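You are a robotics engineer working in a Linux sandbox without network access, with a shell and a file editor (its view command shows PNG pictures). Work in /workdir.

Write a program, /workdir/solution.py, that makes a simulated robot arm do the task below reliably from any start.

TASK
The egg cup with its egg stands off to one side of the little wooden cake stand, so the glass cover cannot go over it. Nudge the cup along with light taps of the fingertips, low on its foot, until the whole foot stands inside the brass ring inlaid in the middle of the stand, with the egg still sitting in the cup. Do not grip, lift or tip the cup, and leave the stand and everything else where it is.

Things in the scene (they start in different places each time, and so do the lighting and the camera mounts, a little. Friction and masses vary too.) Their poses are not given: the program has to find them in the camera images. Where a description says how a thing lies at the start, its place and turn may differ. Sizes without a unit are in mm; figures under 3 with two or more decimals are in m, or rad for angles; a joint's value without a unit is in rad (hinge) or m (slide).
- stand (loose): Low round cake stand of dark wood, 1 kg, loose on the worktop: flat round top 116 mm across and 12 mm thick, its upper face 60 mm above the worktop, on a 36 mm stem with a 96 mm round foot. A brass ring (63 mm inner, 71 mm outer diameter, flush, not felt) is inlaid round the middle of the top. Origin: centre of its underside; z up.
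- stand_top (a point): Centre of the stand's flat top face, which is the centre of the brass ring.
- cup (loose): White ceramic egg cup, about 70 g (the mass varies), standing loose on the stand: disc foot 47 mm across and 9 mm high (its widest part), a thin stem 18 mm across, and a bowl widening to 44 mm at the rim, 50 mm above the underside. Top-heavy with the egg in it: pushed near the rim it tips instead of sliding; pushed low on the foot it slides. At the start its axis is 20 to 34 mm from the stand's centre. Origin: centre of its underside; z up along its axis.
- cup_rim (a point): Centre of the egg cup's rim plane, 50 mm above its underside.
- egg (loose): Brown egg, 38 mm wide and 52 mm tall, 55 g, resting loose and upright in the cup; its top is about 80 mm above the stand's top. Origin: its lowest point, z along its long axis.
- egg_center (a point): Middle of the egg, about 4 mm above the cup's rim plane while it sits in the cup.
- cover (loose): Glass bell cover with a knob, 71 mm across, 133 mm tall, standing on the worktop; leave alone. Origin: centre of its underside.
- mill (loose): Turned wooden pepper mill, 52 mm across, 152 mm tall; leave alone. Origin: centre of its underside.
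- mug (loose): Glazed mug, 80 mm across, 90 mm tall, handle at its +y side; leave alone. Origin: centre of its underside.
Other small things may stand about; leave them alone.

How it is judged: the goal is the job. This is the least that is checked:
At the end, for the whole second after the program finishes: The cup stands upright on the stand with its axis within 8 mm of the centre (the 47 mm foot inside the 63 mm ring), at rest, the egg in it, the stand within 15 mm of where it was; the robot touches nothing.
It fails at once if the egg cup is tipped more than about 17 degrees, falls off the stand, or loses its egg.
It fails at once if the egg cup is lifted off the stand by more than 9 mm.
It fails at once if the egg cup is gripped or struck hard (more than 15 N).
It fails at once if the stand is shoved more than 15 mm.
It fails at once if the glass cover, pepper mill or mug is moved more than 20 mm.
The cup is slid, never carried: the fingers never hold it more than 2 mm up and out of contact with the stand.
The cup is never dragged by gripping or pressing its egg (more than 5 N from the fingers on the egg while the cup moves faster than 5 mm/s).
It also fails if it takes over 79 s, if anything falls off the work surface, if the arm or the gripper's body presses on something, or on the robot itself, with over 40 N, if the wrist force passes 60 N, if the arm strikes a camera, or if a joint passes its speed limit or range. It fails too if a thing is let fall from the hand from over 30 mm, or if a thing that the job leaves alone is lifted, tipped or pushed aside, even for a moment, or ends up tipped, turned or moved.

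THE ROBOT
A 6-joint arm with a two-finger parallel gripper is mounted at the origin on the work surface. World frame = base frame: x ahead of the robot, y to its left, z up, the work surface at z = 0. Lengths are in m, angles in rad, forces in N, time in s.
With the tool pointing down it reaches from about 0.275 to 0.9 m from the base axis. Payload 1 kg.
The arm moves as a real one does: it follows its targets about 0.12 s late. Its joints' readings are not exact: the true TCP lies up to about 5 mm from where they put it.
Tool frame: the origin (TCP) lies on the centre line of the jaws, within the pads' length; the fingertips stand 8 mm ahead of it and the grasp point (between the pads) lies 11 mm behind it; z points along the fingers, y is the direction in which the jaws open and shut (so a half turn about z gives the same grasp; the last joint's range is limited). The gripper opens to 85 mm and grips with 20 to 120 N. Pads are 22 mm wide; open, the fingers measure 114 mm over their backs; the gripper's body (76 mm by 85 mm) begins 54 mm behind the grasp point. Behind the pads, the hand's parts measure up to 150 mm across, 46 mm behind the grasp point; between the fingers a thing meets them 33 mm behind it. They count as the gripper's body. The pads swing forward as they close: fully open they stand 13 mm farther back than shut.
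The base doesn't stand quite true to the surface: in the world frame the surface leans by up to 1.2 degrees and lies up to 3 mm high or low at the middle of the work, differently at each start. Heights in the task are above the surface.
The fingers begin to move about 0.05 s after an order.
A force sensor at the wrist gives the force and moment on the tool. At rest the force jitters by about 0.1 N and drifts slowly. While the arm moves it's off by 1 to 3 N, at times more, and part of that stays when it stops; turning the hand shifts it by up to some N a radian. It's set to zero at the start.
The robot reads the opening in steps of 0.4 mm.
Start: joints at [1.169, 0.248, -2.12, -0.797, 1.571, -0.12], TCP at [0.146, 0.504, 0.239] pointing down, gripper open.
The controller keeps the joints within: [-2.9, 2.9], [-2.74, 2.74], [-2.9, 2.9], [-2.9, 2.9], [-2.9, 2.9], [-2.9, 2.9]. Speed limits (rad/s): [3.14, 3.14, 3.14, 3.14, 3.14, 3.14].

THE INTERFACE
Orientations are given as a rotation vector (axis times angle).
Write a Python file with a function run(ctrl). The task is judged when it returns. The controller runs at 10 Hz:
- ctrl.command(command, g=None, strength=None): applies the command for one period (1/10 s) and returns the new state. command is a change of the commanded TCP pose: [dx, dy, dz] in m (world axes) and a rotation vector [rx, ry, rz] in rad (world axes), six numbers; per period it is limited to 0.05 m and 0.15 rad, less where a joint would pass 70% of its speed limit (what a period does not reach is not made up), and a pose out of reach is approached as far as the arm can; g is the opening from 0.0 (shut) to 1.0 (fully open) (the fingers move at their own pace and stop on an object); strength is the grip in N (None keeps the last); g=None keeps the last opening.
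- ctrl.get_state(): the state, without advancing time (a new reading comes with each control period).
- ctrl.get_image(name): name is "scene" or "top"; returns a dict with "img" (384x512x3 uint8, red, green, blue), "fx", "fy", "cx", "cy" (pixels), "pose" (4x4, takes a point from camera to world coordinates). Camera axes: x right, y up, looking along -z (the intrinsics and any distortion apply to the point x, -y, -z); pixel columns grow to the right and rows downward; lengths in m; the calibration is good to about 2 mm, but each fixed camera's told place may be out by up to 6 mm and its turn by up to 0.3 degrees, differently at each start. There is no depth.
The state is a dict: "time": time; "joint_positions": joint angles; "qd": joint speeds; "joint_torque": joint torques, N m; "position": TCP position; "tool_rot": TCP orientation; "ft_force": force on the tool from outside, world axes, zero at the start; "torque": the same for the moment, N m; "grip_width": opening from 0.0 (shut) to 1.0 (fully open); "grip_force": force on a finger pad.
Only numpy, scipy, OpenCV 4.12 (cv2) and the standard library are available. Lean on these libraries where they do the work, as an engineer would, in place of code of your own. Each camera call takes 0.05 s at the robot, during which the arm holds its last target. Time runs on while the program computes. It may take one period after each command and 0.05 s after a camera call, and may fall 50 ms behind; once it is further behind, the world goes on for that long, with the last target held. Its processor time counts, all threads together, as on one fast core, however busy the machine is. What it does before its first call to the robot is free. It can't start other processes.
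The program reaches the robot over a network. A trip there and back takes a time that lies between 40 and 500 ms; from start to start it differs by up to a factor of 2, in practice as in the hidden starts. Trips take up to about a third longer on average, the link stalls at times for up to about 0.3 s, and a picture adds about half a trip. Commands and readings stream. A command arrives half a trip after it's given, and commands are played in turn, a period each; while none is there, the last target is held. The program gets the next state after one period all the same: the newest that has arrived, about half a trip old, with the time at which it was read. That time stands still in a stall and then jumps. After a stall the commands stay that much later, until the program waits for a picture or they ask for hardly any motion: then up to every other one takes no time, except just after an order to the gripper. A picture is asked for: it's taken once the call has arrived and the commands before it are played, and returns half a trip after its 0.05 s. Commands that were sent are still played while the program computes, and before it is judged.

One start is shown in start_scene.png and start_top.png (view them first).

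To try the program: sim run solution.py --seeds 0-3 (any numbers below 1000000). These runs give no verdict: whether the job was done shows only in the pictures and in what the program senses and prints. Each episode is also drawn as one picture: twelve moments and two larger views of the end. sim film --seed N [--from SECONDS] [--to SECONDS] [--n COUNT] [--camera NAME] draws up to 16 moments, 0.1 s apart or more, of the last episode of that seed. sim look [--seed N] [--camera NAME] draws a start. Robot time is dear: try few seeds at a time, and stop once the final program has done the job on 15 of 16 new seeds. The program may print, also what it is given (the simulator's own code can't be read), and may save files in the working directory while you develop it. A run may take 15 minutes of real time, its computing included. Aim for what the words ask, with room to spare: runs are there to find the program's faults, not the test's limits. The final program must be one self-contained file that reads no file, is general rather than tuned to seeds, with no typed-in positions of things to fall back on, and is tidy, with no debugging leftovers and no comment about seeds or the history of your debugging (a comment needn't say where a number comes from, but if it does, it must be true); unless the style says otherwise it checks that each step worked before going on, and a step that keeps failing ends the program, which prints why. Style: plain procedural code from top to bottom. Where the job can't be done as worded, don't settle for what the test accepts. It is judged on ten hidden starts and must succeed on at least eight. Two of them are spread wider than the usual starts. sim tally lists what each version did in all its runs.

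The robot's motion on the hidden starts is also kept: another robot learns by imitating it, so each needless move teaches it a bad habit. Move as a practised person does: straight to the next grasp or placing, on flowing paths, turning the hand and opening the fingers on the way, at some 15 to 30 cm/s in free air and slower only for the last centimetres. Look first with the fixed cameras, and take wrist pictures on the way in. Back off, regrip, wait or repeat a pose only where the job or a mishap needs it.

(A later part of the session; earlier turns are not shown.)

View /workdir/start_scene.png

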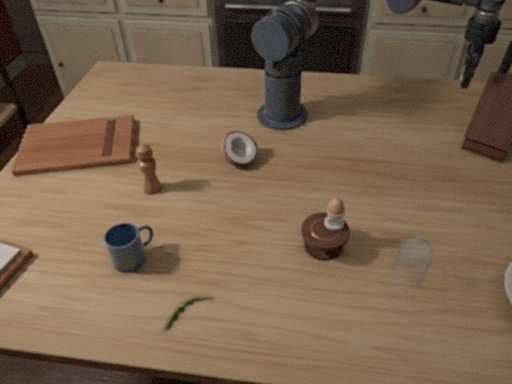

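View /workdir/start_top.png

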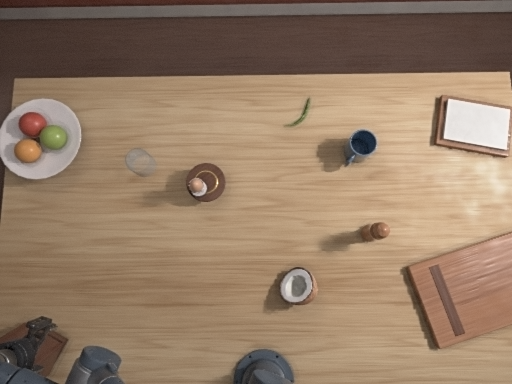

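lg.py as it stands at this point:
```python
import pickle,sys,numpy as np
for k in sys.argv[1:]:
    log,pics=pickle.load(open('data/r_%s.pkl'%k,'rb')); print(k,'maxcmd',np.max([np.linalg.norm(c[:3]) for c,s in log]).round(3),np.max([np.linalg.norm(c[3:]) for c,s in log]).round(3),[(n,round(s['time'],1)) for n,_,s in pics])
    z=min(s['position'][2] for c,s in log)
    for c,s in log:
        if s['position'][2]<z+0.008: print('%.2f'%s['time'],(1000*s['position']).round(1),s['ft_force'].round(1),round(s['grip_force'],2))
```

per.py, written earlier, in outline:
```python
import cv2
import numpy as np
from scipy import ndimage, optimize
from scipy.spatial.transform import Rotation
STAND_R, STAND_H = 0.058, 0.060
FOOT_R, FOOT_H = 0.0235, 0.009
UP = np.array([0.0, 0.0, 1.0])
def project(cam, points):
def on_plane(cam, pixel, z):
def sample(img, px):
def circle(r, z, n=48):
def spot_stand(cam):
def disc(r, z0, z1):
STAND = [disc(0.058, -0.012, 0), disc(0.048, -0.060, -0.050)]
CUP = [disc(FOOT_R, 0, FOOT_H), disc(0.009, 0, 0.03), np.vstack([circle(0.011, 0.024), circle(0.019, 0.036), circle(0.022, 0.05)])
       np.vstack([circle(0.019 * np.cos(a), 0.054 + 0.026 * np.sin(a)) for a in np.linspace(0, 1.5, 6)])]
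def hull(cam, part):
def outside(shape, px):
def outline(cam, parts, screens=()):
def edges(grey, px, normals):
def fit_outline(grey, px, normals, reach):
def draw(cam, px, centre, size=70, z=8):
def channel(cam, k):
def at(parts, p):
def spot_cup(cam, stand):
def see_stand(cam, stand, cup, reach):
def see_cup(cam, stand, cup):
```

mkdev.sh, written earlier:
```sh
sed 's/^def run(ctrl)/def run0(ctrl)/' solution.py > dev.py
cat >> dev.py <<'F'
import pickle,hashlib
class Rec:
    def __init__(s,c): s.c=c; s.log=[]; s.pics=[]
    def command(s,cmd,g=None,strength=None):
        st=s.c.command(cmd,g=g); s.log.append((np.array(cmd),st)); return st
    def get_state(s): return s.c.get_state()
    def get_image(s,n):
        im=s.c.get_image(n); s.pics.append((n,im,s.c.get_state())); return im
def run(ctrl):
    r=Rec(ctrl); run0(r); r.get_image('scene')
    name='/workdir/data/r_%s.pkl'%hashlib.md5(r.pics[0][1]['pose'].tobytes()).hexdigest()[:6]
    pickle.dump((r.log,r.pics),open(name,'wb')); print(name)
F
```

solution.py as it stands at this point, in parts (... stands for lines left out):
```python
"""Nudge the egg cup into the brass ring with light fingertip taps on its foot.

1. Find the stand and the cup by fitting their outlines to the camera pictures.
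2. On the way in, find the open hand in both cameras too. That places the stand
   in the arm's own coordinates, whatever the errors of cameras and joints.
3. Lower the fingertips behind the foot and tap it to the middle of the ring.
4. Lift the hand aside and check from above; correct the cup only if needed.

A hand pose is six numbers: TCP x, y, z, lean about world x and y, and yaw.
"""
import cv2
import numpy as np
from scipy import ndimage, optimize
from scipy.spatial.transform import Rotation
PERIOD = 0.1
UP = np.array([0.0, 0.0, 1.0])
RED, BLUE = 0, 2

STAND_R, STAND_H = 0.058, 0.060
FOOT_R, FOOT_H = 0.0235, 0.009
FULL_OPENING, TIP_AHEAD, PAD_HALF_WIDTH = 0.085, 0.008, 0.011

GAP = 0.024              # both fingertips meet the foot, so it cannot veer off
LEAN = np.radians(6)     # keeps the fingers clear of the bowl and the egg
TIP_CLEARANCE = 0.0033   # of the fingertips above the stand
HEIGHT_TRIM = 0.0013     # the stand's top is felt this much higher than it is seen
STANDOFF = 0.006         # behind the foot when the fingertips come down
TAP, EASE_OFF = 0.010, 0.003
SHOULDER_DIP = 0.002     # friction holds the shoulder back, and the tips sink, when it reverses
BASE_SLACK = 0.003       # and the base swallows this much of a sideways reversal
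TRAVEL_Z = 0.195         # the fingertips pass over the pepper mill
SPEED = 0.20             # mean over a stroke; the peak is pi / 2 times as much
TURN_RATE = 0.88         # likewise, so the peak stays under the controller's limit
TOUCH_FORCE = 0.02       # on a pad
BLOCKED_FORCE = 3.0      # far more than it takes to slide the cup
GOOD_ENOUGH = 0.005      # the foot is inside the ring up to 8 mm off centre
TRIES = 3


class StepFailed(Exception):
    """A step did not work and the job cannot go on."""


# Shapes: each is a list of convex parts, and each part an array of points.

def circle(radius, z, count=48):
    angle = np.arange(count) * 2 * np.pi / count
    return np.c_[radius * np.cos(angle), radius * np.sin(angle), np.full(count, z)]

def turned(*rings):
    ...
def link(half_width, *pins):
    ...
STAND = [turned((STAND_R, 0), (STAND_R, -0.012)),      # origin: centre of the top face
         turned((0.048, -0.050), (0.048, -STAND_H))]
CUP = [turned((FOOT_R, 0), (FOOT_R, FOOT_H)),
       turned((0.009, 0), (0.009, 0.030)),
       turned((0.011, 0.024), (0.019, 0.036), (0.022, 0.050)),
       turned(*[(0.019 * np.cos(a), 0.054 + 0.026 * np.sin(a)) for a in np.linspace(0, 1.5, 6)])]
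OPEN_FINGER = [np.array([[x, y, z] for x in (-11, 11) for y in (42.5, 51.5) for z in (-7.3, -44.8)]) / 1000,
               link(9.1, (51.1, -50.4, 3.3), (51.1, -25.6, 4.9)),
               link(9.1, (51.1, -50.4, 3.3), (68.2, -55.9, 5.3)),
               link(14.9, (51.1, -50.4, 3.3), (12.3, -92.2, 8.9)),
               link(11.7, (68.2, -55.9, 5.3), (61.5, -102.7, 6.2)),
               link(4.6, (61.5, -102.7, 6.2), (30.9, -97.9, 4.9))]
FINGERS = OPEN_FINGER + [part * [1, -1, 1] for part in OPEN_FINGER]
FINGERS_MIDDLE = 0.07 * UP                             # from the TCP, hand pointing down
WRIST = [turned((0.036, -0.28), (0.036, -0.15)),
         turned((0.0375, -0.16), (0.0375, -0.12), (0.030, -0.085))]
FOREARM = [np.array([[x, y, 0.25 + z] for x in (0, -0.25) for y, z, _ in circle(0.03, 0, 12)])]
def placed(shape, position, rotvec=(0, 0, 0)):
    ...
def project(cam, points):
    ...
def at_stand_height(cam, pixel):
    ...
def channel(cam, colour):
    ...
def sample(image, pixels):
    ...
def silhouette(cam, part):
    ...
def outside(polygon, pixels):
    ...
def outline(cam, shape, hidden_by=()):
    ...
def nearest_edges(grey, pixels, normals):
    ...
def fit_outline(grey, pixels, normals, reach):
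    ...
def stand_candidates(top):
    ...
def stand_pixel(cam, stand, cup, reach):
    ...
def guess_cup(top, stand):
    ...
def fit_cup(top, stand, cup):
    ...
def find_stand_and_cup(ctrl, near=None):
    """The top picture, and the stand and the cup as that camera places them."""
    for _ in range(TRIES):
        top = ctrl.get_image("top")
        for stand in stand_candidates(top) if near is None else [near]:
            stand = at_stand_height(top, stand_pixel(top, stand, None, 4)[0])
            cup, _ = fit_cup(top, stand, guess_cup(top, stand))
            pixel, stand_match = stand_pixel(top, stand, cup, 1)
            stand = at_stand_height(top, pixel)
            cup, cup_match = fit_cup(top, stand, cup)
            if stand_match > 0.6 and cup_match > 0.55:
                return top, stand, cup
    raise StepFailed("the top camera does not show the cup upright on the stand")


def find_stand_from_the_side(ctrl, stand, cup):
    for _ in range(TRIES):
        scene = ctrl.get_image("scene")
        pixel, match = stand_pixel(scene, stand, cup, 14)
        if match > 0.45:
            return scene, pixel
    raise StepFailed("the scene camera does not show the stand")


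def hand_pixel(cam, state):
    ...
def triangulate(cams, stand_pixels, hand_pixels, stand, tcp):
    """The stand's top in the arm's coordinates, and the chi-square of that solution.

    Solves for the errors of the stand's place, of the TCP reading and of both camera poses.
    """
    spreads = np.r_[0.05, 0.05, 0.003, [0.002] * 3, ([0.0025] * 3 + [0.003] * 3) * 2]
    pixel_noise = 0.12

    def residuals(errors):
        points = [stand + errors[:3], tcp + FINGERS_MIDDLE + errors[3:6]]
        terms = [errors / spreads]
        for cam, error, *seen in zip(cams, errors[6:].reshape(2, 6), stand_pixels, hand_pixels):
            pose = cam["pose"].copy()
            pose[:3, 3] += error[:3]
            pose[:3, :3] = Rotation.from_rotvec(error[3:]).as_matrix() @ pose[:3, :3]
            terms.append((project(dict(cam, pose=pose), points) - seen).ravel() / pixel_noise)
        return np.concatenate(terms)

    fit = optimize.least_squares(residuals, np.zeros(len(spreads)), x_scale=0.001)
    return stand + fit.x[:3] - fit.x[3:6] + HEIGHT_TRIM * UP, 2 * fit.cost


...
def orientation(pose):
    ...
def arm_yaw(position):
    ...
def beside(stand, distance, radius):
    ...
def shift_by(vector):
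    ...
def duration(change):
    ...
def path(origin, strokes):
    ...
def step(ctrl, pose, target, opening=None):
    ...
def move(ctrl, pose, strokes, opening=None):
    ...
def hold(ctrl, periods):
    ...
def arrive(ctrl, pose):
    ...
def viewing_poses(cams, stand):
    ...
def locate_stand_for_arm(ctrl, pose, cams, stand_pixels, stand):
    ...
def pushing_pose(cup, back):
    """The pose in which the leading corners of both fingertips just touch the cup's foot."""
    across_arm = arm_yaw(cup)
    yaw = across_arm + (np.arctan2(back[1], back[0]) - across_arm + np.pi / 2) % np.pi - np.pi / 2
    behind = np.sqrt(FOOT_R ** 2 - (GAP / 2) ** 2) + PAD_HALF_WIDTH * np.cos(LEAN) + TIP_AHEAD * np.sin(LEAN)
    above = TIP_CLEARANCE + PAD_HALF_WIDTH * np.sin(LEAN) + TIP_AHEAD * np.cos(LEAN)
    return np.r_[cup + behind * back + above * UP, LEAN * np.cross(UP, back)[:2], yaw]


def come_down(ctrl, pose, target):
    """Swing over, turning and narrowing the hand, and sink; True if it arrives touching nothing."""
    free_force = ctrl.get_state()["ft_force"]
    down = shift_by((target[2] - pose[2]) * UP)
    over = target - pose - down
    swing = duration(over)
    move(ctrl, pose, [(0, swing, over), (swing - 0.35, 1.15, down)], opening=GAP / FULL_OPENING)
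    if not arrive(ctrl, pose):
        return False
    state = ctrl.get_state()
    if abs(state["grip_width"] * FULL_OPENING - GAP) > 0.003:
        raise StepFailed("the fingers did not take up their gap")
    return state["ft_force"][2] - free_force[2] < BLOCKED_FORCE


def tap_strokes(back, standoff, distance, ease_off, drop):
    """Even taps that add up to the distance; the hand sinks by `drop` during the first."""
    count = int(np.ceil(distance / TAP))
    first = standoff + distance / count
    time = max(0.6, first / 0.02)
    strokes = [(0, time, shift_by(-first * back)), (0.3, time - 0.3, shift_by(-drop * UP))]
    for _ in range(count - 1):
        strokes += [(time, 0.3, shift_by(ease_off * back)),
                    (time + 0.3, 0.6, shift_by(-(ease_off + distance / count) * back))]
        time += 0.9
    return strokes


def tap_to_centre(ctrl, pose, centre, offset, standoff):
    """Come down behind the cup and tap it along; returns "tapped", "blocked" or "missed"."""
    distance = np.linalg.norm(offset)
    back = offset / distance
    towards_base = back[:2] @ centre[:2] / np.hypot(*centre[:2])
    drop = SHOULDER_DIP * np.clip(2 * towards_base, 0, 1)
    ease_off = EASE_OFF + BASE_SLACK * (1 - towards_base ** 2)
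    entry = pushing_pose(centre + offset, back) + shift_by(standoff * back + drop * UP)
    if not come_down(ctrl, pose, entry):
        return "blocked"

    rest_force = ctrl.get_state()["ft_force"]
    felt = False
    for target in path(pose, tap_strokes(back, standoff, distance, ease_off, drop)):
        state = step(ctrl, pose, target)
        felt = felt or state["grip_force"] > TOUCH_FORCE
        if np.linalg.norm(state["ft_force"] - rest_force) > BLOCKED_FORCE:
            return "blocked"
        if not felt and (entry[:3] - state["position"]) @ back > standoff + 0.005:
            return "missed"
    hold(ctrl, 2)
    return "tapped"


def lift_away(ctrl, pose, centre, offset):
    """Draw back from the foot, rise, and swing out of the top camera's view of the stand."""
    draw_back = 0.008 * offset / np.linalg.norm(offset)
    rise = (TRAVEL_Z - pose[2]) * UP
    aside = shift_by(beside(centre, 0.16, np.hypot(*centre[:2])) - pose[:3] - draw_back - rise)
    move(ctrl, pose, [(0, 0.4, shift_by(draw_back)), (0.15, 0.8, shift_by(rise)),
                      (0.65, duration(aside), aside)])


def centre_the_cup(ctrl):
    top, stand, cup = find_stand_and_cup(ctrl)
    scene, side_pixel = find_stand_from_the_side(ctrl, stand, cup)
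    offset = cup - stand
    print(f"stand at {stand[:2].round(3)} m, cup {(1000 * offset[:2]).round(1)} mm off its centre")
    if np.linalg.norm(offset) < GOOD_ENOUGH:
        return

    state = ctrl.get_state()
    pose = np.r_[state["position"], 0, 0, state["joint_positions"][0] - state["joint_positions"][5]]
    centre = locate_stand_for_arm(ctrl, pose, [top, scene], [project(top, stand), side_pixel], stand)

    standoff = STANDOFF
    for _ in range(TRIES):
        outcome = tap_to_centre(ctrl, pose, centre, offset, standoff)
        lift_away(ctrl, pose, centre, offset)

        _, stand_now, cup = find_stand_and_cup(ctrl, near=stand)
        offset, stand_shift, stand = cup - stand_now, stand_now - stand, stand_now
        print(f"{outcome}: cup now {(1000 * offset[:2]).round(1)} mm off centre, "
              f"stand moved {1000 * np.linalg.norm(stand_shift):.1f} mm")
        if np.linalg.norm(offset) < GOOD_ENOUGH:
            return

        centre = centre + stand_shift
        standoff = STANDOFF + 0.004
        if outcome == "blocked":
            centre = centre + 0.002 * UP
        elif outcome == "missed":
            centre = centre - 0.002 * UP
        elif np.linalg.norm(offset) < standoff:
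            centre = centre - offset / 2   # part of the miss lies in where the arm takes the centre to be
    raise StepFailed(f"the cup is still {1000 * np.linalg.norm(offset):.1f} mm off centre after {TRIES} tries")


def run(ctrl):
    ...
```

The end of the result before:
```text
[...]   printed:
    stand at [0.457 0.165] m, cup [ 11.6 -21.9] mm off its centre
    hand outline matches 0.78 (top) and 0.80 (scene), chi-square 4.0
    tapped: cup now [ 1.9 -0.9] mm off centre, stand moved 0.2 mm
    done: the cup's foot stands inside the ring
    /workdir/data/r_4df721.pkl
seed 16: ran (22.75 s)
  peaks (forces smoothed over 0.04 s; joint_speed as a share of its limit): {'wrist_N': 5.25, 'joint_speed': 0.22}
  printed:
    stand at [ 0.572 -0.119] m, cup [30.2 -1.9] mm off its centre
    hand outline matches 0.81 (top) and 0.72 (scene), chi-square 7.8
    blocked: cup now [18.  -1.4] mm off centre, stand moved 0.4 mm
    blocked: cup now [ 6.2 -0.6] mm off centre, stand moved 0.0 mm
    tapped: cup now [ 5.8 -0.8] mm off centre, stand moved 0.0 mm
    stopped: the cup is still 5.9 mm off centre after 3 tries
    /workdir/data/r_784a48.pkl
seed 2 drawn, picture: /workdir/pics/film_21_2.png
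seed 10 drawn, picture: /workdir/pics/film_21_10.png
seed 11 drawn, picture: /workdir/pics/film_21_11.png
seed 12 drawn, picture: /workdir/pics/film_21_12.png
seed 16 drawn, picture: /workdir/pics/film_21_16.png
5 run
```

```bash
cd /workdir; python3 lg.py 784a48 f2e8eb 97def8
```

```text
784a48 maxcmd 0.031 0.064 [('top', 0.2), ('scene', 0.6), ('top', 4.7), ('scene', 5.1), ('top', 10.5), ('top', 16.2), ('top', 21.0), ('scene', 21.4)]
6.87 [ 644.4 -123.    83. ] [-0.3  0.2 -0.8] 0.0
6.97 [ 644.5 -123.    80.3] [-0.5  0.2  0.2] 0.0
7.07 [ 644.8 -123.2   80.3] [-0.7  0.3 -0. ] 0.0
7.17 [ 644.8 -123.4   80.3] [-0.4  0.1  0. ] 0.0
7.27 [ 644.5 -123.3   80. ] [-0.6 -0.  -0.1] 0.0
7.37 [ 643.6 -123.3   79.5] [-0.2  0.   0.2] 0.0
7.47 [ 641.1 -123.    77.7] [-0.6  0.1  0.5] 0.0
7.57 [ 637.8 -122.6   76.7] [-1.   0.2 -0.6] 0.0
7.67 [ 635.9 -122.6   77.9] [ 0.1  0.8 -0.4] 0.13
7.77 [ 633.3 -122.5   77.9] [-0.  -0.  -0.3] 0.17
7.87 [ 631.7 -122.5   77.7] [-0.2 -0.   0.6] 0.3
7.97 [ 631.3 -122.4   77.7] [-0.   0.2  0.3] 0.32
8.07 [ 631.3 -122.4   77.7] [0.1 0.3 0.5] 0.27
8.17 [ 632.2 -122.8   78.2] [-0.7 -0.  -0.5] 0.0
8.27 [ 634.1 -123.3   79.7] [-0.2  0.1  0.2] 0.0
8.37 [ 633.5 -123.2   79.1] [-0.7  0.3 -0.3] 0.0
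8.46 [ 632.7 -123.    78.9] [-0.9  0.2  0.3] 0.0
8.57 [ 629.2 -122.    76.9] [ 0.4 -0.   2.5] 1.2
8.66 [ 626.6 -121.7   76.9] [0.2 0.  3.1] 1.35
8.77 [ 624.3 -121.6   77. ] [ 0.4 -0.   2.4] 1.09
8.87 [ 623.5 -121.7   77.1] [0.4 0.2 1.9] 0.96
8.97 [ 623.5 -121.7   77.1] [0.5 0.5 2. ] 0.93
9.07 [ 624.  -121.9   77.3] [-0.3  1.5  0.1] 0.25
9.17 [ 626.6 -122.9   79.1] [-0.7  0.2  0.6] 0.0
9.26 [ 627.6 -123.1   82.7] [-1.  -0.3 -2.5] 0.0
12.41 [ 636.  -123.5   83.6] [-1.   0.2 -0. ] 0.0
12.52 [ 636.1 -123.7   82.2] [-0.4 -0.   0.3] 0.0
12.62 [ 636.3 -123.9   82.4] [-0.8  0.3 -0. ] 0.0
12.72 [ 636.1 -123.8   82.2] [-0.6  0.3 -0.2] 0.0
12.82 [ 635.9 -123.8   81.9] [-0.5  0.2 -0.1] 0.0
12.92 [ 635.3 -123.7   81.5] [-0.6  0.8 -0.2] 0.0
13.02 [ 633.4 -123.5   80.2] [-1.1 -0.2 -0.1] 0.0
13.12 [ 630.5 -123.1   78.7] [-0.9  0.3 -0.9] 0.0
13.22 [ 628.3 -123.1   79.6] [-0.4  0.   0. ] 0.0
13.31 [ 625.9 -123.    80.3] [-0.6  0.2 -0.5] 0.0
13.42 [ 622.7 -122.7   80.2] [-0.5 -0.  -0.2] 0.0
13.51 [ 620.7 -122.6   80.3] [-0.1  0.1  0. ] 0.15
13.61 [ 618.9 -122.5   80.3] [-0.1  0.2  1.3] 0.52
13.72 [ 617.8 -122.5   80.2] [-0.   0.1  1.5] 0.79
13.82 [ 617.7 -122.5   80.2] [0.1 0.3 1.6] 0.86
13.90 [ 617.7 -122.5   80.2] [0.1 0.1 1.6] 0.85
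14.01 [ 618.5 -122.8   80.6] [-0.7  0.5 -0.5] 0.0
14.12 [ 619.4 -123.    81.1] [-0.4 -0.   0.1] 0.0
14.22 [ 619.1 -123.    80.8] [-0.2  0.4  0.3] 0.0
14.32 [ 617.  -122.3   79.7] [ 1.  -0.   4.4] 2.75
14.42 [ 614.2 -121.8   79.7] [0.9 0.6 4.9] 2.8
14.50 [ 611.6 -121.6   79.7] [0.7 1.  4.8] 2.78
14.61 [ 609.4 -121.5   79.7] [0.7 0.5 5. ] 2.76
14.72 [ 609.4 -121.5   79.7] [0.6 0.4 5. ] 2.68
14.80 [ 609.7 -121.6   79.7] [-0.9  0.8  3.8] 2.16
14.91 [ 609.7 -122.    83.3] [-1.1  0.4 -1.9] 0.0
18.17 [ 624.4 -124.1   84.3] [-0.4  0.4  0.4] 0.0
18.27 [ 624.4 -124.2   84.4] [-0.4  0.2  0.4] 0.0
18.37 [ 624.1 -124.1   84.1] [-0.4  0.4  0.2] 0.0
18.47 [ 623.2 -124.1   83.5] [-0.4  0.1  0.3] 0.0
18.57 [ 621.  -123.7   82. ] [-0.   0.1  0.5] 0.0
18.67 [ 618.  -123.3   80.8] [-0.4  0.7  0. ] 0.0
18.76 [ 616.1 -123.2   81.8] [-1.1 -0.3 -0.2] 0.0
18.86 [ 613.4 -123.    82.2] [-1.   0.2  0.1] 0.0
18.97 [ 610.6 -122.7   81.9] [-0.8  0.3 -0.2] 0.0
19.07 [ 608.8 -122.5   81.7] [-1.   0.6 -0.5] 0.0
19.17 [ 608.2 -122.5   81.7] [-0.3  0.2 -0.2] 0.15
19.25 [ 607.9 -122.4   81.6] [-0.3  0.5  0.2] 0.15
19.36 [ 607.9 -122.4   81.6] [-0.1  0.5  0.1] 0.15
19.46 [ 607.9 -122.4   81.6] [-0.2  0.8  0.2] 0.15
19.57 [ 608.  -122.5   81.6] [-0.5  1.  -0.6] 0.05
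19.66 [ 610.4 -123.4   83.4] [-1.4  0.2 -0. ] 0.0
f2e8eb maxcmd 0.031 0.138 [('top', 0.3), ('scene', 0.8), ('top', 5.3), ('scene', 5.8), ('top', 12.9), ('scene', 13.4)]
8.00 [607.7 -89.8  73.9] [ 0.2 -0.6 -0.6] 0.0
8.10 [607.9 -89.8  72.9] [0.6 0.1 0.1] 0.0
8.19 [608.  -89.8  72.9] [0.3 0.1 0.1] 0.0
8.30 [607.7 -89.8  72.7] [0.6 0.2 0.3] 0.0
8.40 [607.5 -89.7  72.5] [ 0.6 -0.   0.3] 0.0
8.51 [607.5 -89.8  72.3] [0.8 0.  0.1] 0.0
8.59 [607.3 -89.8  72. ] [0.5 0.3 0.5] 0.0
8.71 [607.4 -91.5  71.4] [ 0.1  0.5 -0.4] 0.0
8.81 [609.9 -94.3  72.3] [-0.  -0.3 -0.4] 0.2
8.88 [610.8 -96.3  72. ] [-0.4  0.6  0.1] 0.2
8.99 [612.5 -99.1  72.1] [0.1 0.6 0.3] 0.13
9.09 [ 613.6 -101.1   72. ] [ 0.6 -0.2  0.3] 0.12
9.20 [ 614.1 -102.2   72. ] [ 0.4 -0.  -0.2] 0.11
9.30 [ 614.1 -102.1   72. ] [ 0.4 -0.2 -0.1] 0.06
9.40 [ 614. -102.   72.] [ 0.8 -0.4  0.1] 0.01
9.50 [ 612.  -100.6   70.4] [ 0.2 -0.5 -0.4] 0.0
9.60 [ 611.9 -100.1   70.4] [ 0.6  0.1 -0.1] 0.0
9.71 [ 611.8 -100.    70.2] [-0.1  0.2 -0.6] 0.0
9.80 [ 614.6 -101.2   72.2] [-0.2 -0.5  0.3] 0.01
9.91 [ 617.6 -104.8   74. ] [ 0.6 -0.2  0.1] 0.08
9.99 [ 618.4 -107.    73.5] [-0.1  0.3  0.3] 0.37
10.10 [ 619.1 -108.9   73.2] [0.  0.3 0.8] 0.43
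10.20 [ 618.6 -108.8   72.5] [ 0.3  0.3 -0.5] 0.05
10.28 [ 618.8 -108.9   72.8] [0.8 0.1 0.3] 0.08
10.41 [ 616.3 -108.    70.9] [ 0.8  0.1 -0.6] 0.0
10.49 [ 616.3 -107.7   71. ] [ 1.   0.1 -0. ] 0.0
10.61 [ 616.2 -107.7   70.8] [ 0.   0.1 -0.6] 0.0
10.68 [ 618.5 -108.5   72.3] [-0.3 -0.2 -0.1] 0.0
10.80 [ 621.1 -111.8   72.7] [0.3 0.1 0.8] 0.16
10.89 [ 622.2 -114.4   72.5] [0.1 0.3 0.4] 0.19
11.00 [ 622.9 -116.4   72.4] [0.3 0.8 0.2] 0.19
11.09 [ 623.  -116.7   72.2] [0.1 0.5 0.7] 0.2
11.19 [ 623.  -116.9   72.1] [0.3 0.4 0.5] 0.2
11.31 [ 623.  -116.9   72.1] [0.3 0.4 0.3] 0.18
11.39 [ 623.  -116.9   72.1] [0.4 0.6 0.3] 0.19
11.51 [ 620.  -115.7   72.3] [ 0.3 -0.2 -1.8] 0.0
97def8 maxcmd 0.031 0.071 [('top', 0.3), ('scene', 0.8), ('top', 4.8), ('scene', 5.2), ('top', 12.0), ('scene', 12.4)]
7.11 [ 496.1 -129.3   76.2] [ 0.1 -0.1  0.1] 0.0
7.22 [ 495.9 -129.3   73.3] [-0.6 -0.1 -0.1] 0.0
7.32 [ 496.1 -129.3   73.4] [-1.  -0.3  0.1] 0.0
7.42 [ 495.9 -129.3   73.3] [-0.7 -0.3  0. ] 0.0
7.53 [ 495.7 -129.3   73.2] [-0.4 -0.3  0.3] 0.0
7.61 [ 495.6 -129.1   73.2] [-0.2 -0.1  0.6] 0.0
7.73 [ 494.5 -128.8   72.8] [-0.3 -0.4 -0.2] 0.0
7.83 [ 492.3 -128.    71.9] [-0.4 -1.  -0. ] 0.0
7.92 [ 489.5 -127.4   70.9] [-0.4 -0.5 -0. ] 0.0
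8.02 [ 487.1 -126.9   71.1] [ 0.1 -0.5  0.4] 0.12
8.13 [ 484.2 -126.5   71.4] [ 0.  -0.2  0.5] 0.19
8.22 [ 482.1 -126.1   71.1] [-0.2 -0.5  0.2] 0.24
8.32 [ 480.7 -125.8   70.9] [ 0.1 -0.2  0.2] 0.24
8.43 [ 480.2 -125.7   70.8] [ 0.1 -0.4  0.3] 0.2
8.53 [ 480.2 -125.7   70.7] [ 0.4 -0.3  0.1] 0.21
8.62 [ 481.1 -126.1   71.1] [-0.2 -0.5 -0.4] 0.0
8.73 [ 482.6 -126.7   71.9] [ 0.3 -0.5 -0.4] 0.0
8.83 [ 482.3 -126.6   71.7] [-0.1 -0.7  0.1] 0.0
8.93 [ 479.8 -125.6   70.6] [ 0.3 -0.4 -0.5] 0.56
9.03 [ 475.9 -124.5   70. ] [-0.2 -0.3 -0.1] 0.24
9.12 [ 473.3 -123.9   70.1] [ 0.  -0.3  0.3] 0.18
9.23 [ 470.9 -123.5   70.3] [ 0.  -0.3 -0.5] 0.15
9.33 [ 470.5 -123.5   70.5] [-0.1 -0.4 -0.4] 0.1
9.43 [ 470.5 -123.5   70.5] [-0.2 -0.3 -0. ] 0.1
9.53 [ 471.5 -123.9   70.9] [-0.2 -0.6 -0.2] 0.0
9.62 [ 472.9 -124.6   71.7] [-0.2 -0.5  0.5] 0.0
9.73 [ 472.7 -124.5   71.6] [-0.1 -0.6 -0.1] 0.0
9.82 [ 470.2 -123.5   70.6] [ 0.6 -0.9 -0.9] 0.34
9.93 [ 466.5 -122.6   70.4] [ 0.1 -0.9 -0.3] 0.23
10.03 [ 463.3 -122.    70.4] [-0.3  0.1  0.4] 0.21
10.12 [ 461.5 -121.6   70.5] [ 0.1 -0.6 -0.2] 0.19
10.23 [ 460.7 -121.5   70.7] [-0.1 -0.5 -0.4] 0.18
10.32 [ 460.6 -121.5   70.7] [ 0.2 -0.3 -0.8] 0.17
10.43 [ 460.6 -121.5   70.7] [ 0.2 -0.3 -0.3] 0.16
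10.53 [ 460.9 -121.6   70.8] [-0.7  0.1 -0.6] 0.03
10.62 [ 462.9 -122.6   73. ] [-0.4 -0.1 -1.4] 0.0
```

```bash
cd /workdir; cat > vf.py <<'E'
import pickle,sys
from solution import *
from per import draw
class C:
    def __init__(s,d): s.d=d
    def get_image(s,n): return s.d[n]
rows=[]
def show(cam,px,n,sh,centre,size):
    d,w=nearest_edges(channel(cam,0),px+sh,n)
    im=draw(cam,px+sh,centre,size,560//size); u,v=np.round(centre).astype(int); z=560//size
    for p,ww in zip(px+sh+d[:,None]*n,w):
        if ww>.2: cv2.circle(im,tuple(np.round((p-[u-size//2,v-size//2]+.5)*z-.5).astype(int)),1,(255,0,0),-1)
    return im
for k in sys.argv[1:]:
    log,pics=pickle.load(open('data/r_%s.pkl'%k,'rb')); c=C({'top':pics[0][1],'scene':pics[1][1]})
    top,st,cup=find_stand_and_cup(c); sc,sp=find_stand_from_the_side(c,st,cup); r=[]
    r.append(show(sc,*outline(sc,placed(STAND,st),placed(CUP,cup)),sp-project(sc,st),sp+[0,5],70)); s=pics[3][2]; hp=[]
    for cam in(pics[2][1],pics[3][1]):
        tcp,turn=s['position'],s['tool_rot']; arm = placed(WRIST, tcp, turn) + placed(FOREARM, tcp, s["joint_positions"][0] * UP)
        p,m=hand_pixel(cam,s); hp.append(p); r.append(show(cam,*outline(cam,placed(FINGERS,tcp,turn),arm),p-project(cam,tcp+FINGERS_MIDDLE),p,80))
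    print(st,triangulate([top,sc],[project(top,st),sp],hp,st,tcp),sp-project(sc,st),[h-project(cc,tcp+FINGERS_MIDDLE) for h,cc in zip(hp,(top,sc))])
    rows.append(np.hstack(r))
cv2.imwrite('v.png',np.vstack(rows)[...,::-1])
E
python3 vf.py 784a48 d6fe35 4df721
```

View /workdir/v.png

```text
[ 0.572385   -0.11906934  0.06      ] (array([ 0.57613938, -0.11895697,  0.06511087]), np.float64(7.835433339805193)) [2.86537914 3.07869273] [array([-0.12523033,  1.82707431]), array([3.43956718, 3.59489974])]
[0.52086836 0.1189084  0.06      ] (array([0.5219338 , 0.11975744, 0.06066524]), np.float64(1.8581878048851883)) [0.53347411 2.79678917] [array([0.37721975, 0.33751152]), array([0.32154041, 2.47459401])]
[0.45666316 0.16479017 0.06      ] (array([0.45857035, 0.15807798, 0.06159548]), np.float64(3.992146473760705)) [-1.87034623  1.93336985] [array([-2.55910121,  0.719177  ]), array([1.16335784, 2.05983659])]
```

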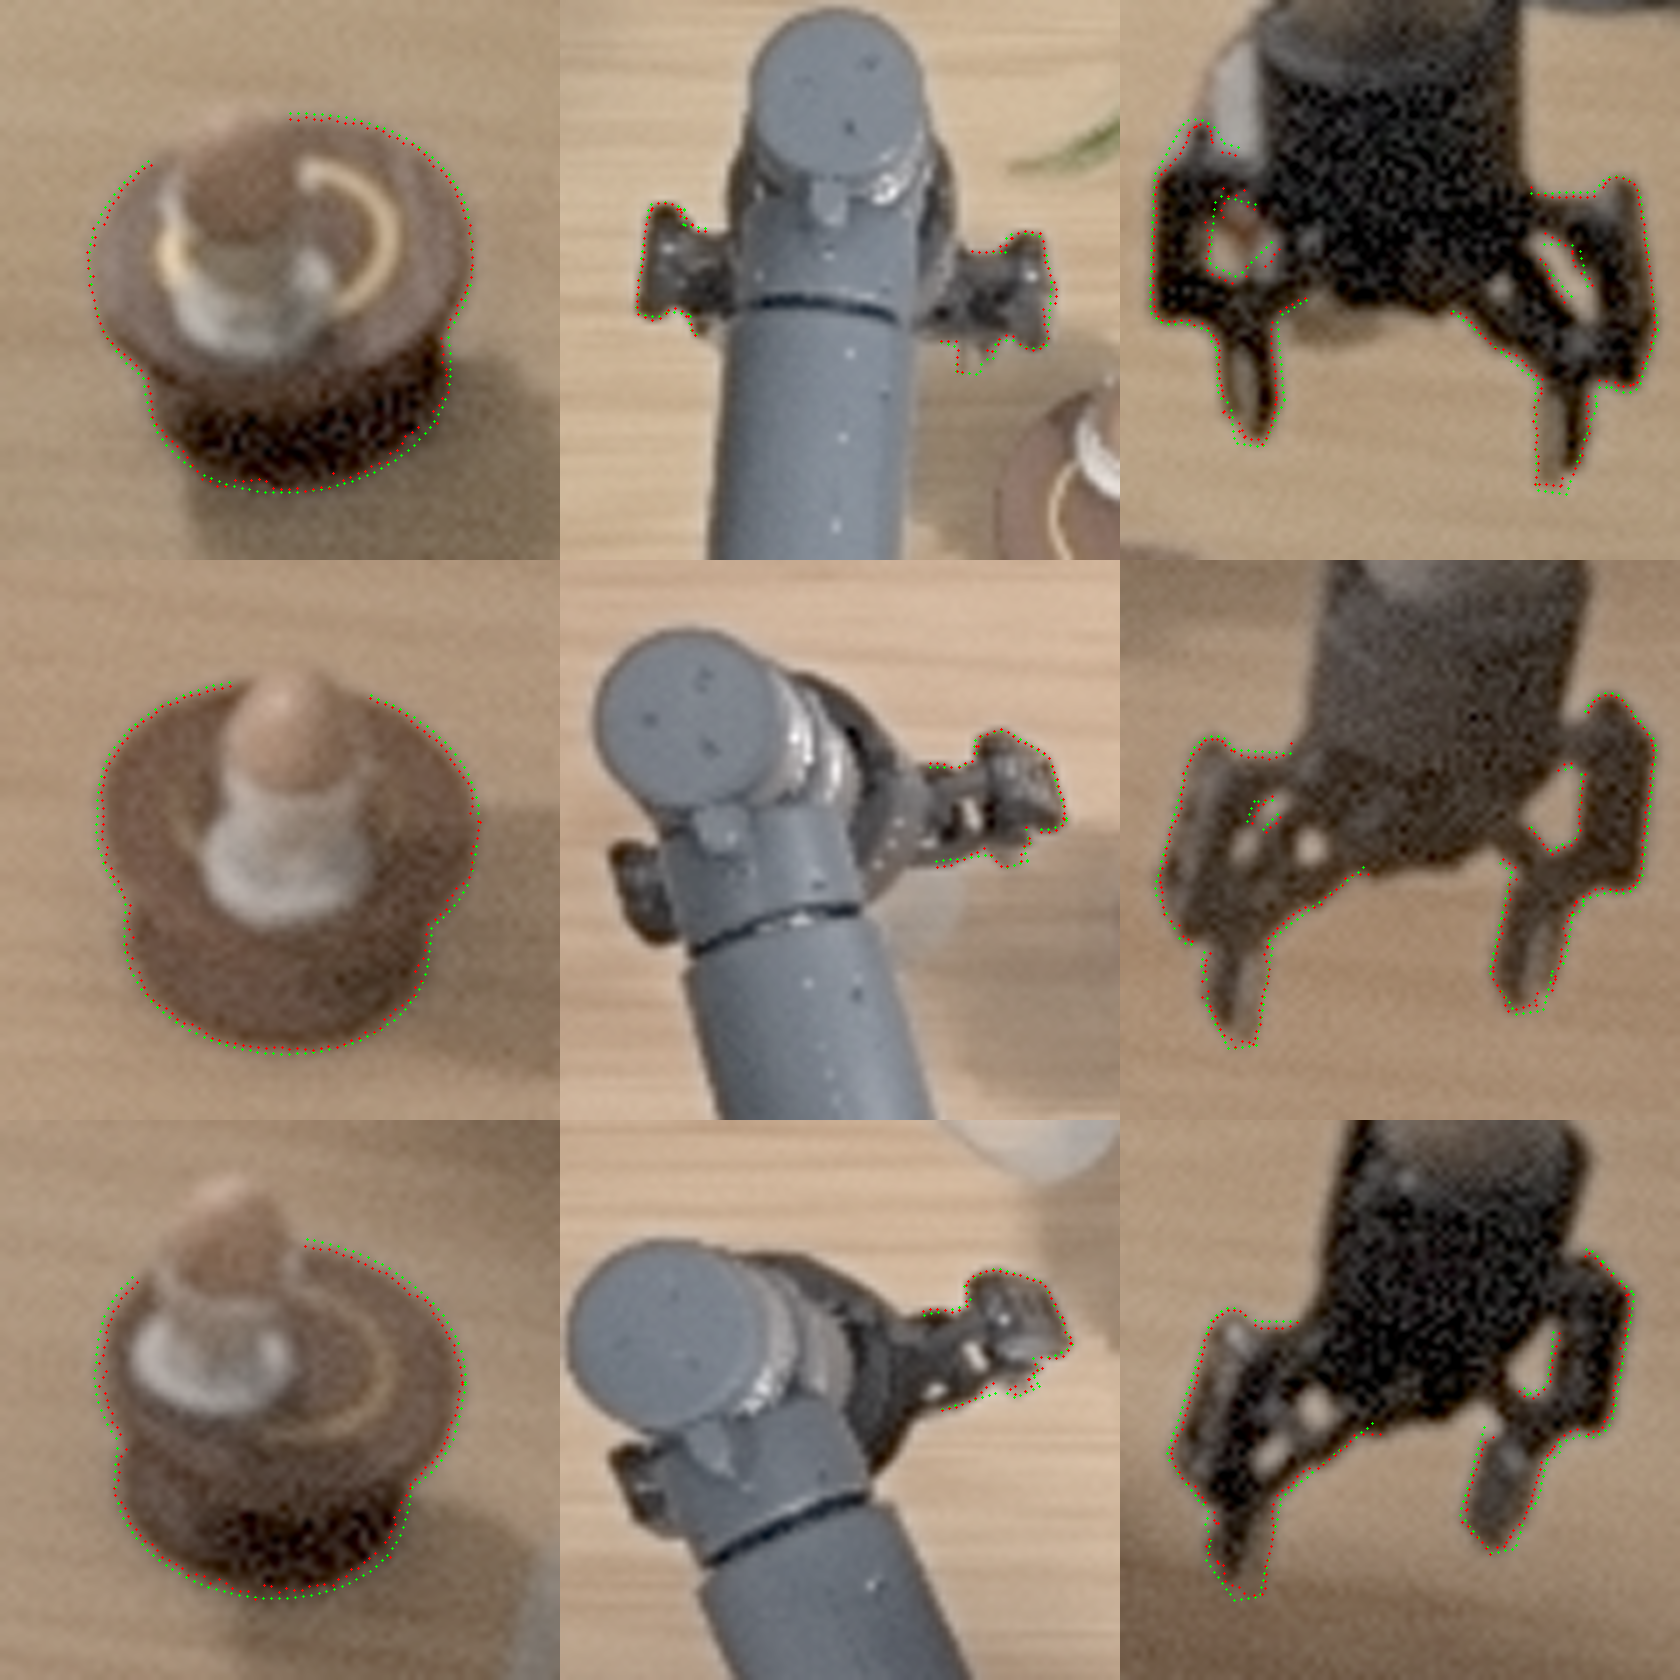

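```bash
cd /workdir; cat > gm.py <<'E'
import solution as S
from solution import *
import pickle,glob
class C:
    def __init__(s,d): s.d=d
    def get_image(s,n): return s.d[n]
D=[]
for f in sorted(glob.glob('data/p_*.pkl')):
    d=pickle.load(open(f,'rb')); tt=d['touch']; rot=Rotation.from_rotvec(tt['tool_rot'])
    low=min((rot.apply([x,y,0.008])+tt['position'])[2] for x in(-.011,.011) for y in(-.02,.02)); p=d['pics'][1]
    D.append((d['pics'][0],[p['top'],p['scene']],p['s'],low))
log,pics=pickle.load(open('data/r_784a48.pkl','rb'))
D.append(({'top':pics[0][1],'scene':pics[1][1]},[pics[2][1],pics[3][1]],pics[3][2],0.0632))
for g,both in((1,0),(1.5,0),(2.2,0),(1.5,1),(2.2,1)):
    S.channel=lambda cam,c:(lambda k:np.float32(170*(cam['img'][...,c]/170)**k))(g if both or cam['fx']>430 else 1)
    o=[]
    for a,v,s,low in D:
        top,st,cup=find_stand_and_cup(C(a)); sc,sp=find_stand_from_the_side(C(a),st,cup)
        px,m=zip(*[hand_pixel(x,s) for x in v]); ce,chi=triangulate(v,[project(top,st),sp],px,st,s['position'])
        o.append((1000*(ce[2]-low),1000*ce[0],chi,*m,stand_pixel(sc,st,cup,14)[1]))
    o=np.array(o); print(g,both,o[:,0].round(2),o[:,0].std(ddof=1).round(2),o[:,1:].mean(0).round(2),o[:,3:].min(0).round(2))
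E
python3 gm.py
```

```text
1 0 [-0.87  0.12 -0.05  0.26 -0.24  0.4   1.91] 0.85 [537.49   5.14   0.82   0.78   0.89] [0.77 0.72 0.79]
1.5 0 [-0.87 -0.18  0.    0.18 -0.37  0.38  2.1 ] 0.94 [537.49   5.15   0.82   0.8    0.92] [0.77 0.77 0.84]
2.2 0 [-0.91 -0.26  0.08 -0.05 -0.51  0.18  1.93] 0.9 [537.52   5.11   0.82   0.79   0.89] [0.77 0.77 0.79]
1.5 1 [-0.89 -0.17  0.16  0.09 -0.27  0.25  2.23] 0.97 [537.52   5.03   0.82   0.8    0.91] [0.77 0.77 0.84]
2.2 1 [-0.95 -0.26  0.33 -0.15 -0.33 -0.02  2.11] 0.96 [537.57   4.9    0.81   0.79   0.89] [0.76 0.77 0.8 ]
```

```bash
cd /workdir; python3 - <<'E'
s=open('solution.py').read()
def rep(a,b):
    global s
    assert s.count(a)==1,a
    s=s.replace(a,b)
def block(a,b,new):
    global s
    s=s[:s.index(a)]+new+s[s.index(b):]
block("GAP = 0.024","class StepFailed",'''GAP = 0.024              # both fingertips meet the foot, so it cannot veer off
LEAN = np.radians(5)     # keeps the fingers clear of the bowl and the egg
TIPS_BELOW = PAD_HALF_WIDTH * np.sin(LEAN) + TIP_AHEAD * np.cos(LEAN)   # lowest point, from the TCP
TIP_CLEARANCE = 0.0031   # above the stand
STANDOFF = 0.006         # behind the foot when the fingertips come down
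TAP, EASE_OFF = 0.010, 0.0015
SHOULDER_DIP = 0.002     # friction holds the shoulder back, and the tips sink, when it reverses
BASE_SLACK = 0.003       # and the base swallows this much of a sideways reversal
SIGHT_TRIM = np.array([-0.0009, 0.0006, 0.0011])   # takes out the triangulation's mean error

TRAVEL_Z = 0.195         # the fingertips pass over the pepper mill
SPEED = 0.20             # mean over a stroke; the peak is pi / 2 times as much
TURN_RATE = 0.88         # likewise, so the peak stays under the controller's limit

PAD_TOUCH, WRIST_TOUCH = 0.02, 1.8       # N; the least that shows a contact
SIDEWAYS_LIMIT, DOWNWARD_LIMIT = 3.0, 5.0    # N; far more than it takes to slide the cup
GOOD_ENOUGH = 0.005      # the foot is inside the ring up to 8 mm off centre
TRIES = 3


''')
rep("HEIGHT_TRIM * UP","SIGHT_TRIM")
rep("    above = TIP_CLEARANCE + PAD_HALF_WIDTH * np.sin(LEAN) + TIP_AHEAD * np.cos(LEAN)\n","")
rep("+ above * UP,","+ (TIP_CLEARANCE + TIPS_BELOW) * UP,")
rep("free_force[2] < BLOCKED_FORCE","free_force[2] < DOWNWARD_LIMIT / 2")
block("def tap_strokes","def lift_away",'''def tap_strokes(back, standoff, distance, ease_off, drop):
    """Even taps that add up to the distance; the hand sinks by `drop` during the first."""
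    count = int(np.ceil(distance / TAP))
    first = standoff + distance / count
    time = max(0.6, first / 0.02)
    strokes = [(0, time, shift_by(-first * back)), (0.3, time - 0.3, shift_by(-drop * UP))]
    for _ in range(count - 1):
        strokes += [(time, 0.3, shift_by(ease_off)),
                    (time + 0.3, 0.55, shift_by(-ease_off - distance / count * back))]
        time += 0.85
    return strokes


def tap_to_centre(ctrl, pose, centre, offset, standoff):
    """Come down behind the cup and tap it along; returns "tapped", "blocked" or "missed"."""
    distance = np.linalg.norm(offset)
    back = offset / distance
    outward = np.r_[centre[:2], 0] / np.hypot(*centre[:2])
    sideways = np.cross(UP, outward)
    drop = SHOULDER_DIP * np.clip(2 * back @ outward, 0, 1)
    ease_off = EASE_OFF * back + BASE_SLACK * (back @ sideways) * sideways
    entry = pushing_pose(centre + offset, back) + shift_by(standoff * back + drop * UP)
    if not come_down(ctrl, pose, entry):
        return "blocked"

    rest_force = ctrl.get_state()["ft_force"]
    felt = False
    for target in path(pose, tap_strokes(back, standoff, distance, ease_off, drop)):
        state = step(ctrl, pose, target)
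        force = state["ft_force"] - rest_force
        if np.hypot(*force[:2]) > SIDEWAYS_LIMIT or force[2] > DOWNWARD_LIMIT:
            return "blocked"
        felt = felt or state["grip_force"] > PAD_TOUCH
        if not felt and (entry[:3] - state["position"]) @ back > standoff + 0.004:
            return "missed"
    hold(ctrl, 2)
    return "tapped"


def feel_height(ctrl, pose, centre, offset):
    """The height of the stand's top, found by touching it on the side away from the cup."""
    away = -offset / np.linalg.norm(offset)
    if not come_down(ctrl, pose, pushing_pose(centre + 0.004 * away, away) + shift_by(0.004 * UP)):
        raise StepFailed("the fingertips met something above the stand")
    rest_force = ctrl.get_state()["ft_force"]
    for _ in range(50):
        state = step(ctrl, pose, pose - shift_by(0.0003 * UP))
        if state["ft_force"][2] - rest_force[2] > WRIST_TOUCH:
            move(ctrl, pose, [(0, 0.9, shift_by((TRAVEL_Z - pose[2]) * UP))])
            return state["position"][2] - TIPS_BELOW
    raise StepFailed("the fingertips did not find the stand's top")


''')
rep('''    for _ in range(TRIES):
        outcome =''','''    for attempt in range(TRIES):
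        if attempt == 1:
            height = feel_height(ctrl, pose, centre, offset)
            print(f"the stand's top is felt {1000 * (height - centre[2]):+.1f} mm from where it was seen")
            centre[2] = height
        outcome =''')
block('        if outcome == "blocked":','            centre = centre - offset / 2','''        if outcome == "tapped" and np.linalg.norm(offset) < standoff:
''')
rep("4. Lift the hand aside and check from above; correct the cup only if needed.","4. Lift the hand aside and check from above. Only if the cup is not home, feel the\n   stand's height and tap again.")
open('solution.py','w').write(s)
E
sh mkdev.sh; sim run dev.py --seeds 16; python3 lg.py 784a48
sed 's/0.0006, 0.0011\]/0.0006, 0.0061]/' dev.py > devhi.py; sed 's/0.0006, 0.0011\]/0.0006, -0.0034]/' dev.py > devlo.py; sim run devhi.py --seeds 4; sim run devlo.py --seeds 18
```

```text
seed 16: ran (14.03 s)
  peaks (forces smoothed over 0.04 s; joint_speed as a share of its limit): {'wrist_N': 1.72, 'joint_speed': 0.22}
  printed:
    stand at [ 0.572 -0.119] m, cup [30.2 -1.9] mm off its centre
    hand outline matches 0.81 (top) and 0.72 (scene), chi-square 7.8
    tapped: cup now [ 0.8 -1. ] mm off centre, stand moved 0.4 mm
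    done: the cup's foot stands inside the ring
    /workdir/data/r_784a48.pkl
seed 16 drawn, picture: /workdir/pics/film_22_16.png
1 run
784a48 maxcmd 0.031 0.064 [('top', 0.2), ('scene', 0.6), ('top', 4.7), ('scene', 5.1), ('top', 12.3), ('scene', 12.6)]
6.87 [ 643.4 -122.4   82.4] [-0.4  0.2 -0.8] 0.0
6.97 [ 643.5 -122.4   79.8] [-0.5  0.2  0.1] 0.0
7.07 [ 643.8 -122.6   79.7] [-0.7  0.3 -0. ] 0.0
7.17 [ 643.8 -122.8   79.7] [-0.4  0.1 -0. ] 0.0
7.27 [ 643.4 -122.7   79.5] [-0.6 -0.  -0.1] 0.0
7.37 [ 642.6 -122.6   78.9] [-0.2 -0.   0.2] 0.0
7.47 [ 640.1 -122.4   77.2] [-0.6  0.1  0.5] 0.0
7.57 [ 636.8 -122.    76.1] [-0.8  0.1 -0.8] 0.11
7.67 [ 634.8 -121.9   77.3] [ 0.1  0.9 -0.4] 0.15
7.77 [ 632.3 -121.9   77.4] [ 0.  -0.1 -0.3] 0.17
7.87 [ 630.7 -121.9   77.1] [-0.2 -0.1  0.5] 0.28
7.97 [ 630.2 -121.9   77.1] [0.  0.1 0.3] 0.31
8.07 [ 630.1 -121.8   77. ] [-0.1  0.3  0.1] 0.22
8.17 [ 630.1 -121.8   77. ] [-0.   0.1 -0. ] 0.19
8.27 [ 630.1 -121.8   77. ] [-0.   0.2 -0. ] 0.19
8.37 [ 630.1 -121.8   77. ] [0.1 0.2 0.1] 0.2
8.46 [ 629.4 -121.7   77.1] [-0.5  0.2 -0.3] 0.23
8.57 [ 626.6 -120.9   76.9] [-0.3  0.2 -0. ] 0.26
8.66 [ 624.4 -121.    76.9] [-0.4  0.1  0.5] 0.24
8.77 [ 622.8 -121.1   76.9] [-0.1  0.   0.4] 0.23
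8.87 [ 622.6 -121.1   76.9] [0.1 0.2 0.2] 0.21
8.97 [ 622.6 -121.1   76.9] [0.2 0.4 0.3] 0.21
9.07 [ 622.6 -121.2   77. ] [0.2 0.5 0.2] 0.21
9.17 [ 622.6 -121.1   76.9] [-0.2  0.3  0.3] 0.21
9.26 [ 622.6 -121.1   77. ] [ 0.3  0.2 -0.1] 0.23
9.37 [ 620.4 -120.8   77. ] [-0.1  0.4  0.3] 0.23
9.45 [ 618.1 -120.8   76.9] [-0.1  0.4  0.5] 0.24
9.57 [ 615.8 -120.8   77. ] [-0.4  0.4  0.4] 0.23
9.67 [ 615.  -120.8   77. ] [-0.6  0.3  0.1] 0.22
9.77 [ 615.  -120.8   77. ] [-0.4  0.2  0.1] 0.22
9.87 [ 615.  -120.8   76.9] [-0.3  0.3  0.4] 0.22
9.96 [ 615.  -120.8   77. ] [-0.5  0.3  0.2] 0.21
10.07 [ 615.  -120.8   77. ] [-0.4  0.   0.2] 0.21
10.17 [ 614.2 -120.6   77.1] [-0.1  0.  -0.1] 0.22
10.27 [ 611.5 -120.1   76.9] [-0.1  0.5  0.1] 0.26
10.37 [ 609.1 -120.2   77. ] [-0.2  0.6  0. ] 0.24
10.46 [ 607.8 -120.2   77. ] [-0.2  0.6  0.2] 0.23
10.57 [ 607.3 -120.2   77. ] [-0.2  0.4  0.1] 0.23
10.66 [ 607.2 -120.3   77. ] [-0.   0.6  0.2] 0.24
10.77 [ 607.2 -120.3   77. ] [-0.   0.4  0.2] 0.23
10.87 [ 607.2 -120.3   77. ] [-0.8  0.7  0.2] 0.19
10.97 [ 609.6 -121.2   78.6] [-0.8  0.2  0.7] 0.0
11.07 [ 611.  -121.6   83.9] [-0.7 -0.9 -2.3] 0.0
seed 4: ran (26.62 s, 0.05 s of it while the program computed)
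  peaks (forces smoothed over 0.04 s; joint_speed as a share of its limit): {'wrist_N': 7.76, 'joint_speed': 0.57}
  printed:
    stand at [0.527 0.011] m, cup [ -5.9 -26.6] mm off its centre
    hand outline matches 0.79 (top) and 0.74 (scene), chi-square 7.0
    tapped: cup now [-1.6 -8.5] mm off centre, stand moved 0.0 mm
    the stand's top is felt -5.1 mm from where it was seen
    tapped: cup now [1.5 3.8] mm off centre, stand moved 0.1 mm
    done: the cup's foot stands inside the ring
    /workdir/data/r_f2ceeb.pkl
seed 4 drawn, picture: /workdir/pics/film_23_4.png
1 run
seed 18: ran (24.71 s, 0.11 s of it while the program computed)
  peaks (forces smoothed over 0.04 s; joint_speed as a share of its limit): {'wrist_N': 11.62, 'joint_speed': 0.26}
  printed:
    stand at [0.552 0.021] m, cup [31.  -9.2] mm off its centre
    hand outline matches 0.81 (top) and 0.76 (scene), chi-square 6.4
    blocked: cup now [22.3 -6.5] mm off centre, stand moved 6.7 mm
    the stand's top is felt +3.1 mm from where it was seen
    tapped: cup now [1.  0.1] mm off centre, stand moved 0.4 mm
    done: the cup's foot stands inside the ring
    /workdir/data/r_25a1fa.pkl
seed 18 drawn, picture: /workdir/pics/film_24_18.png
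1 run
```

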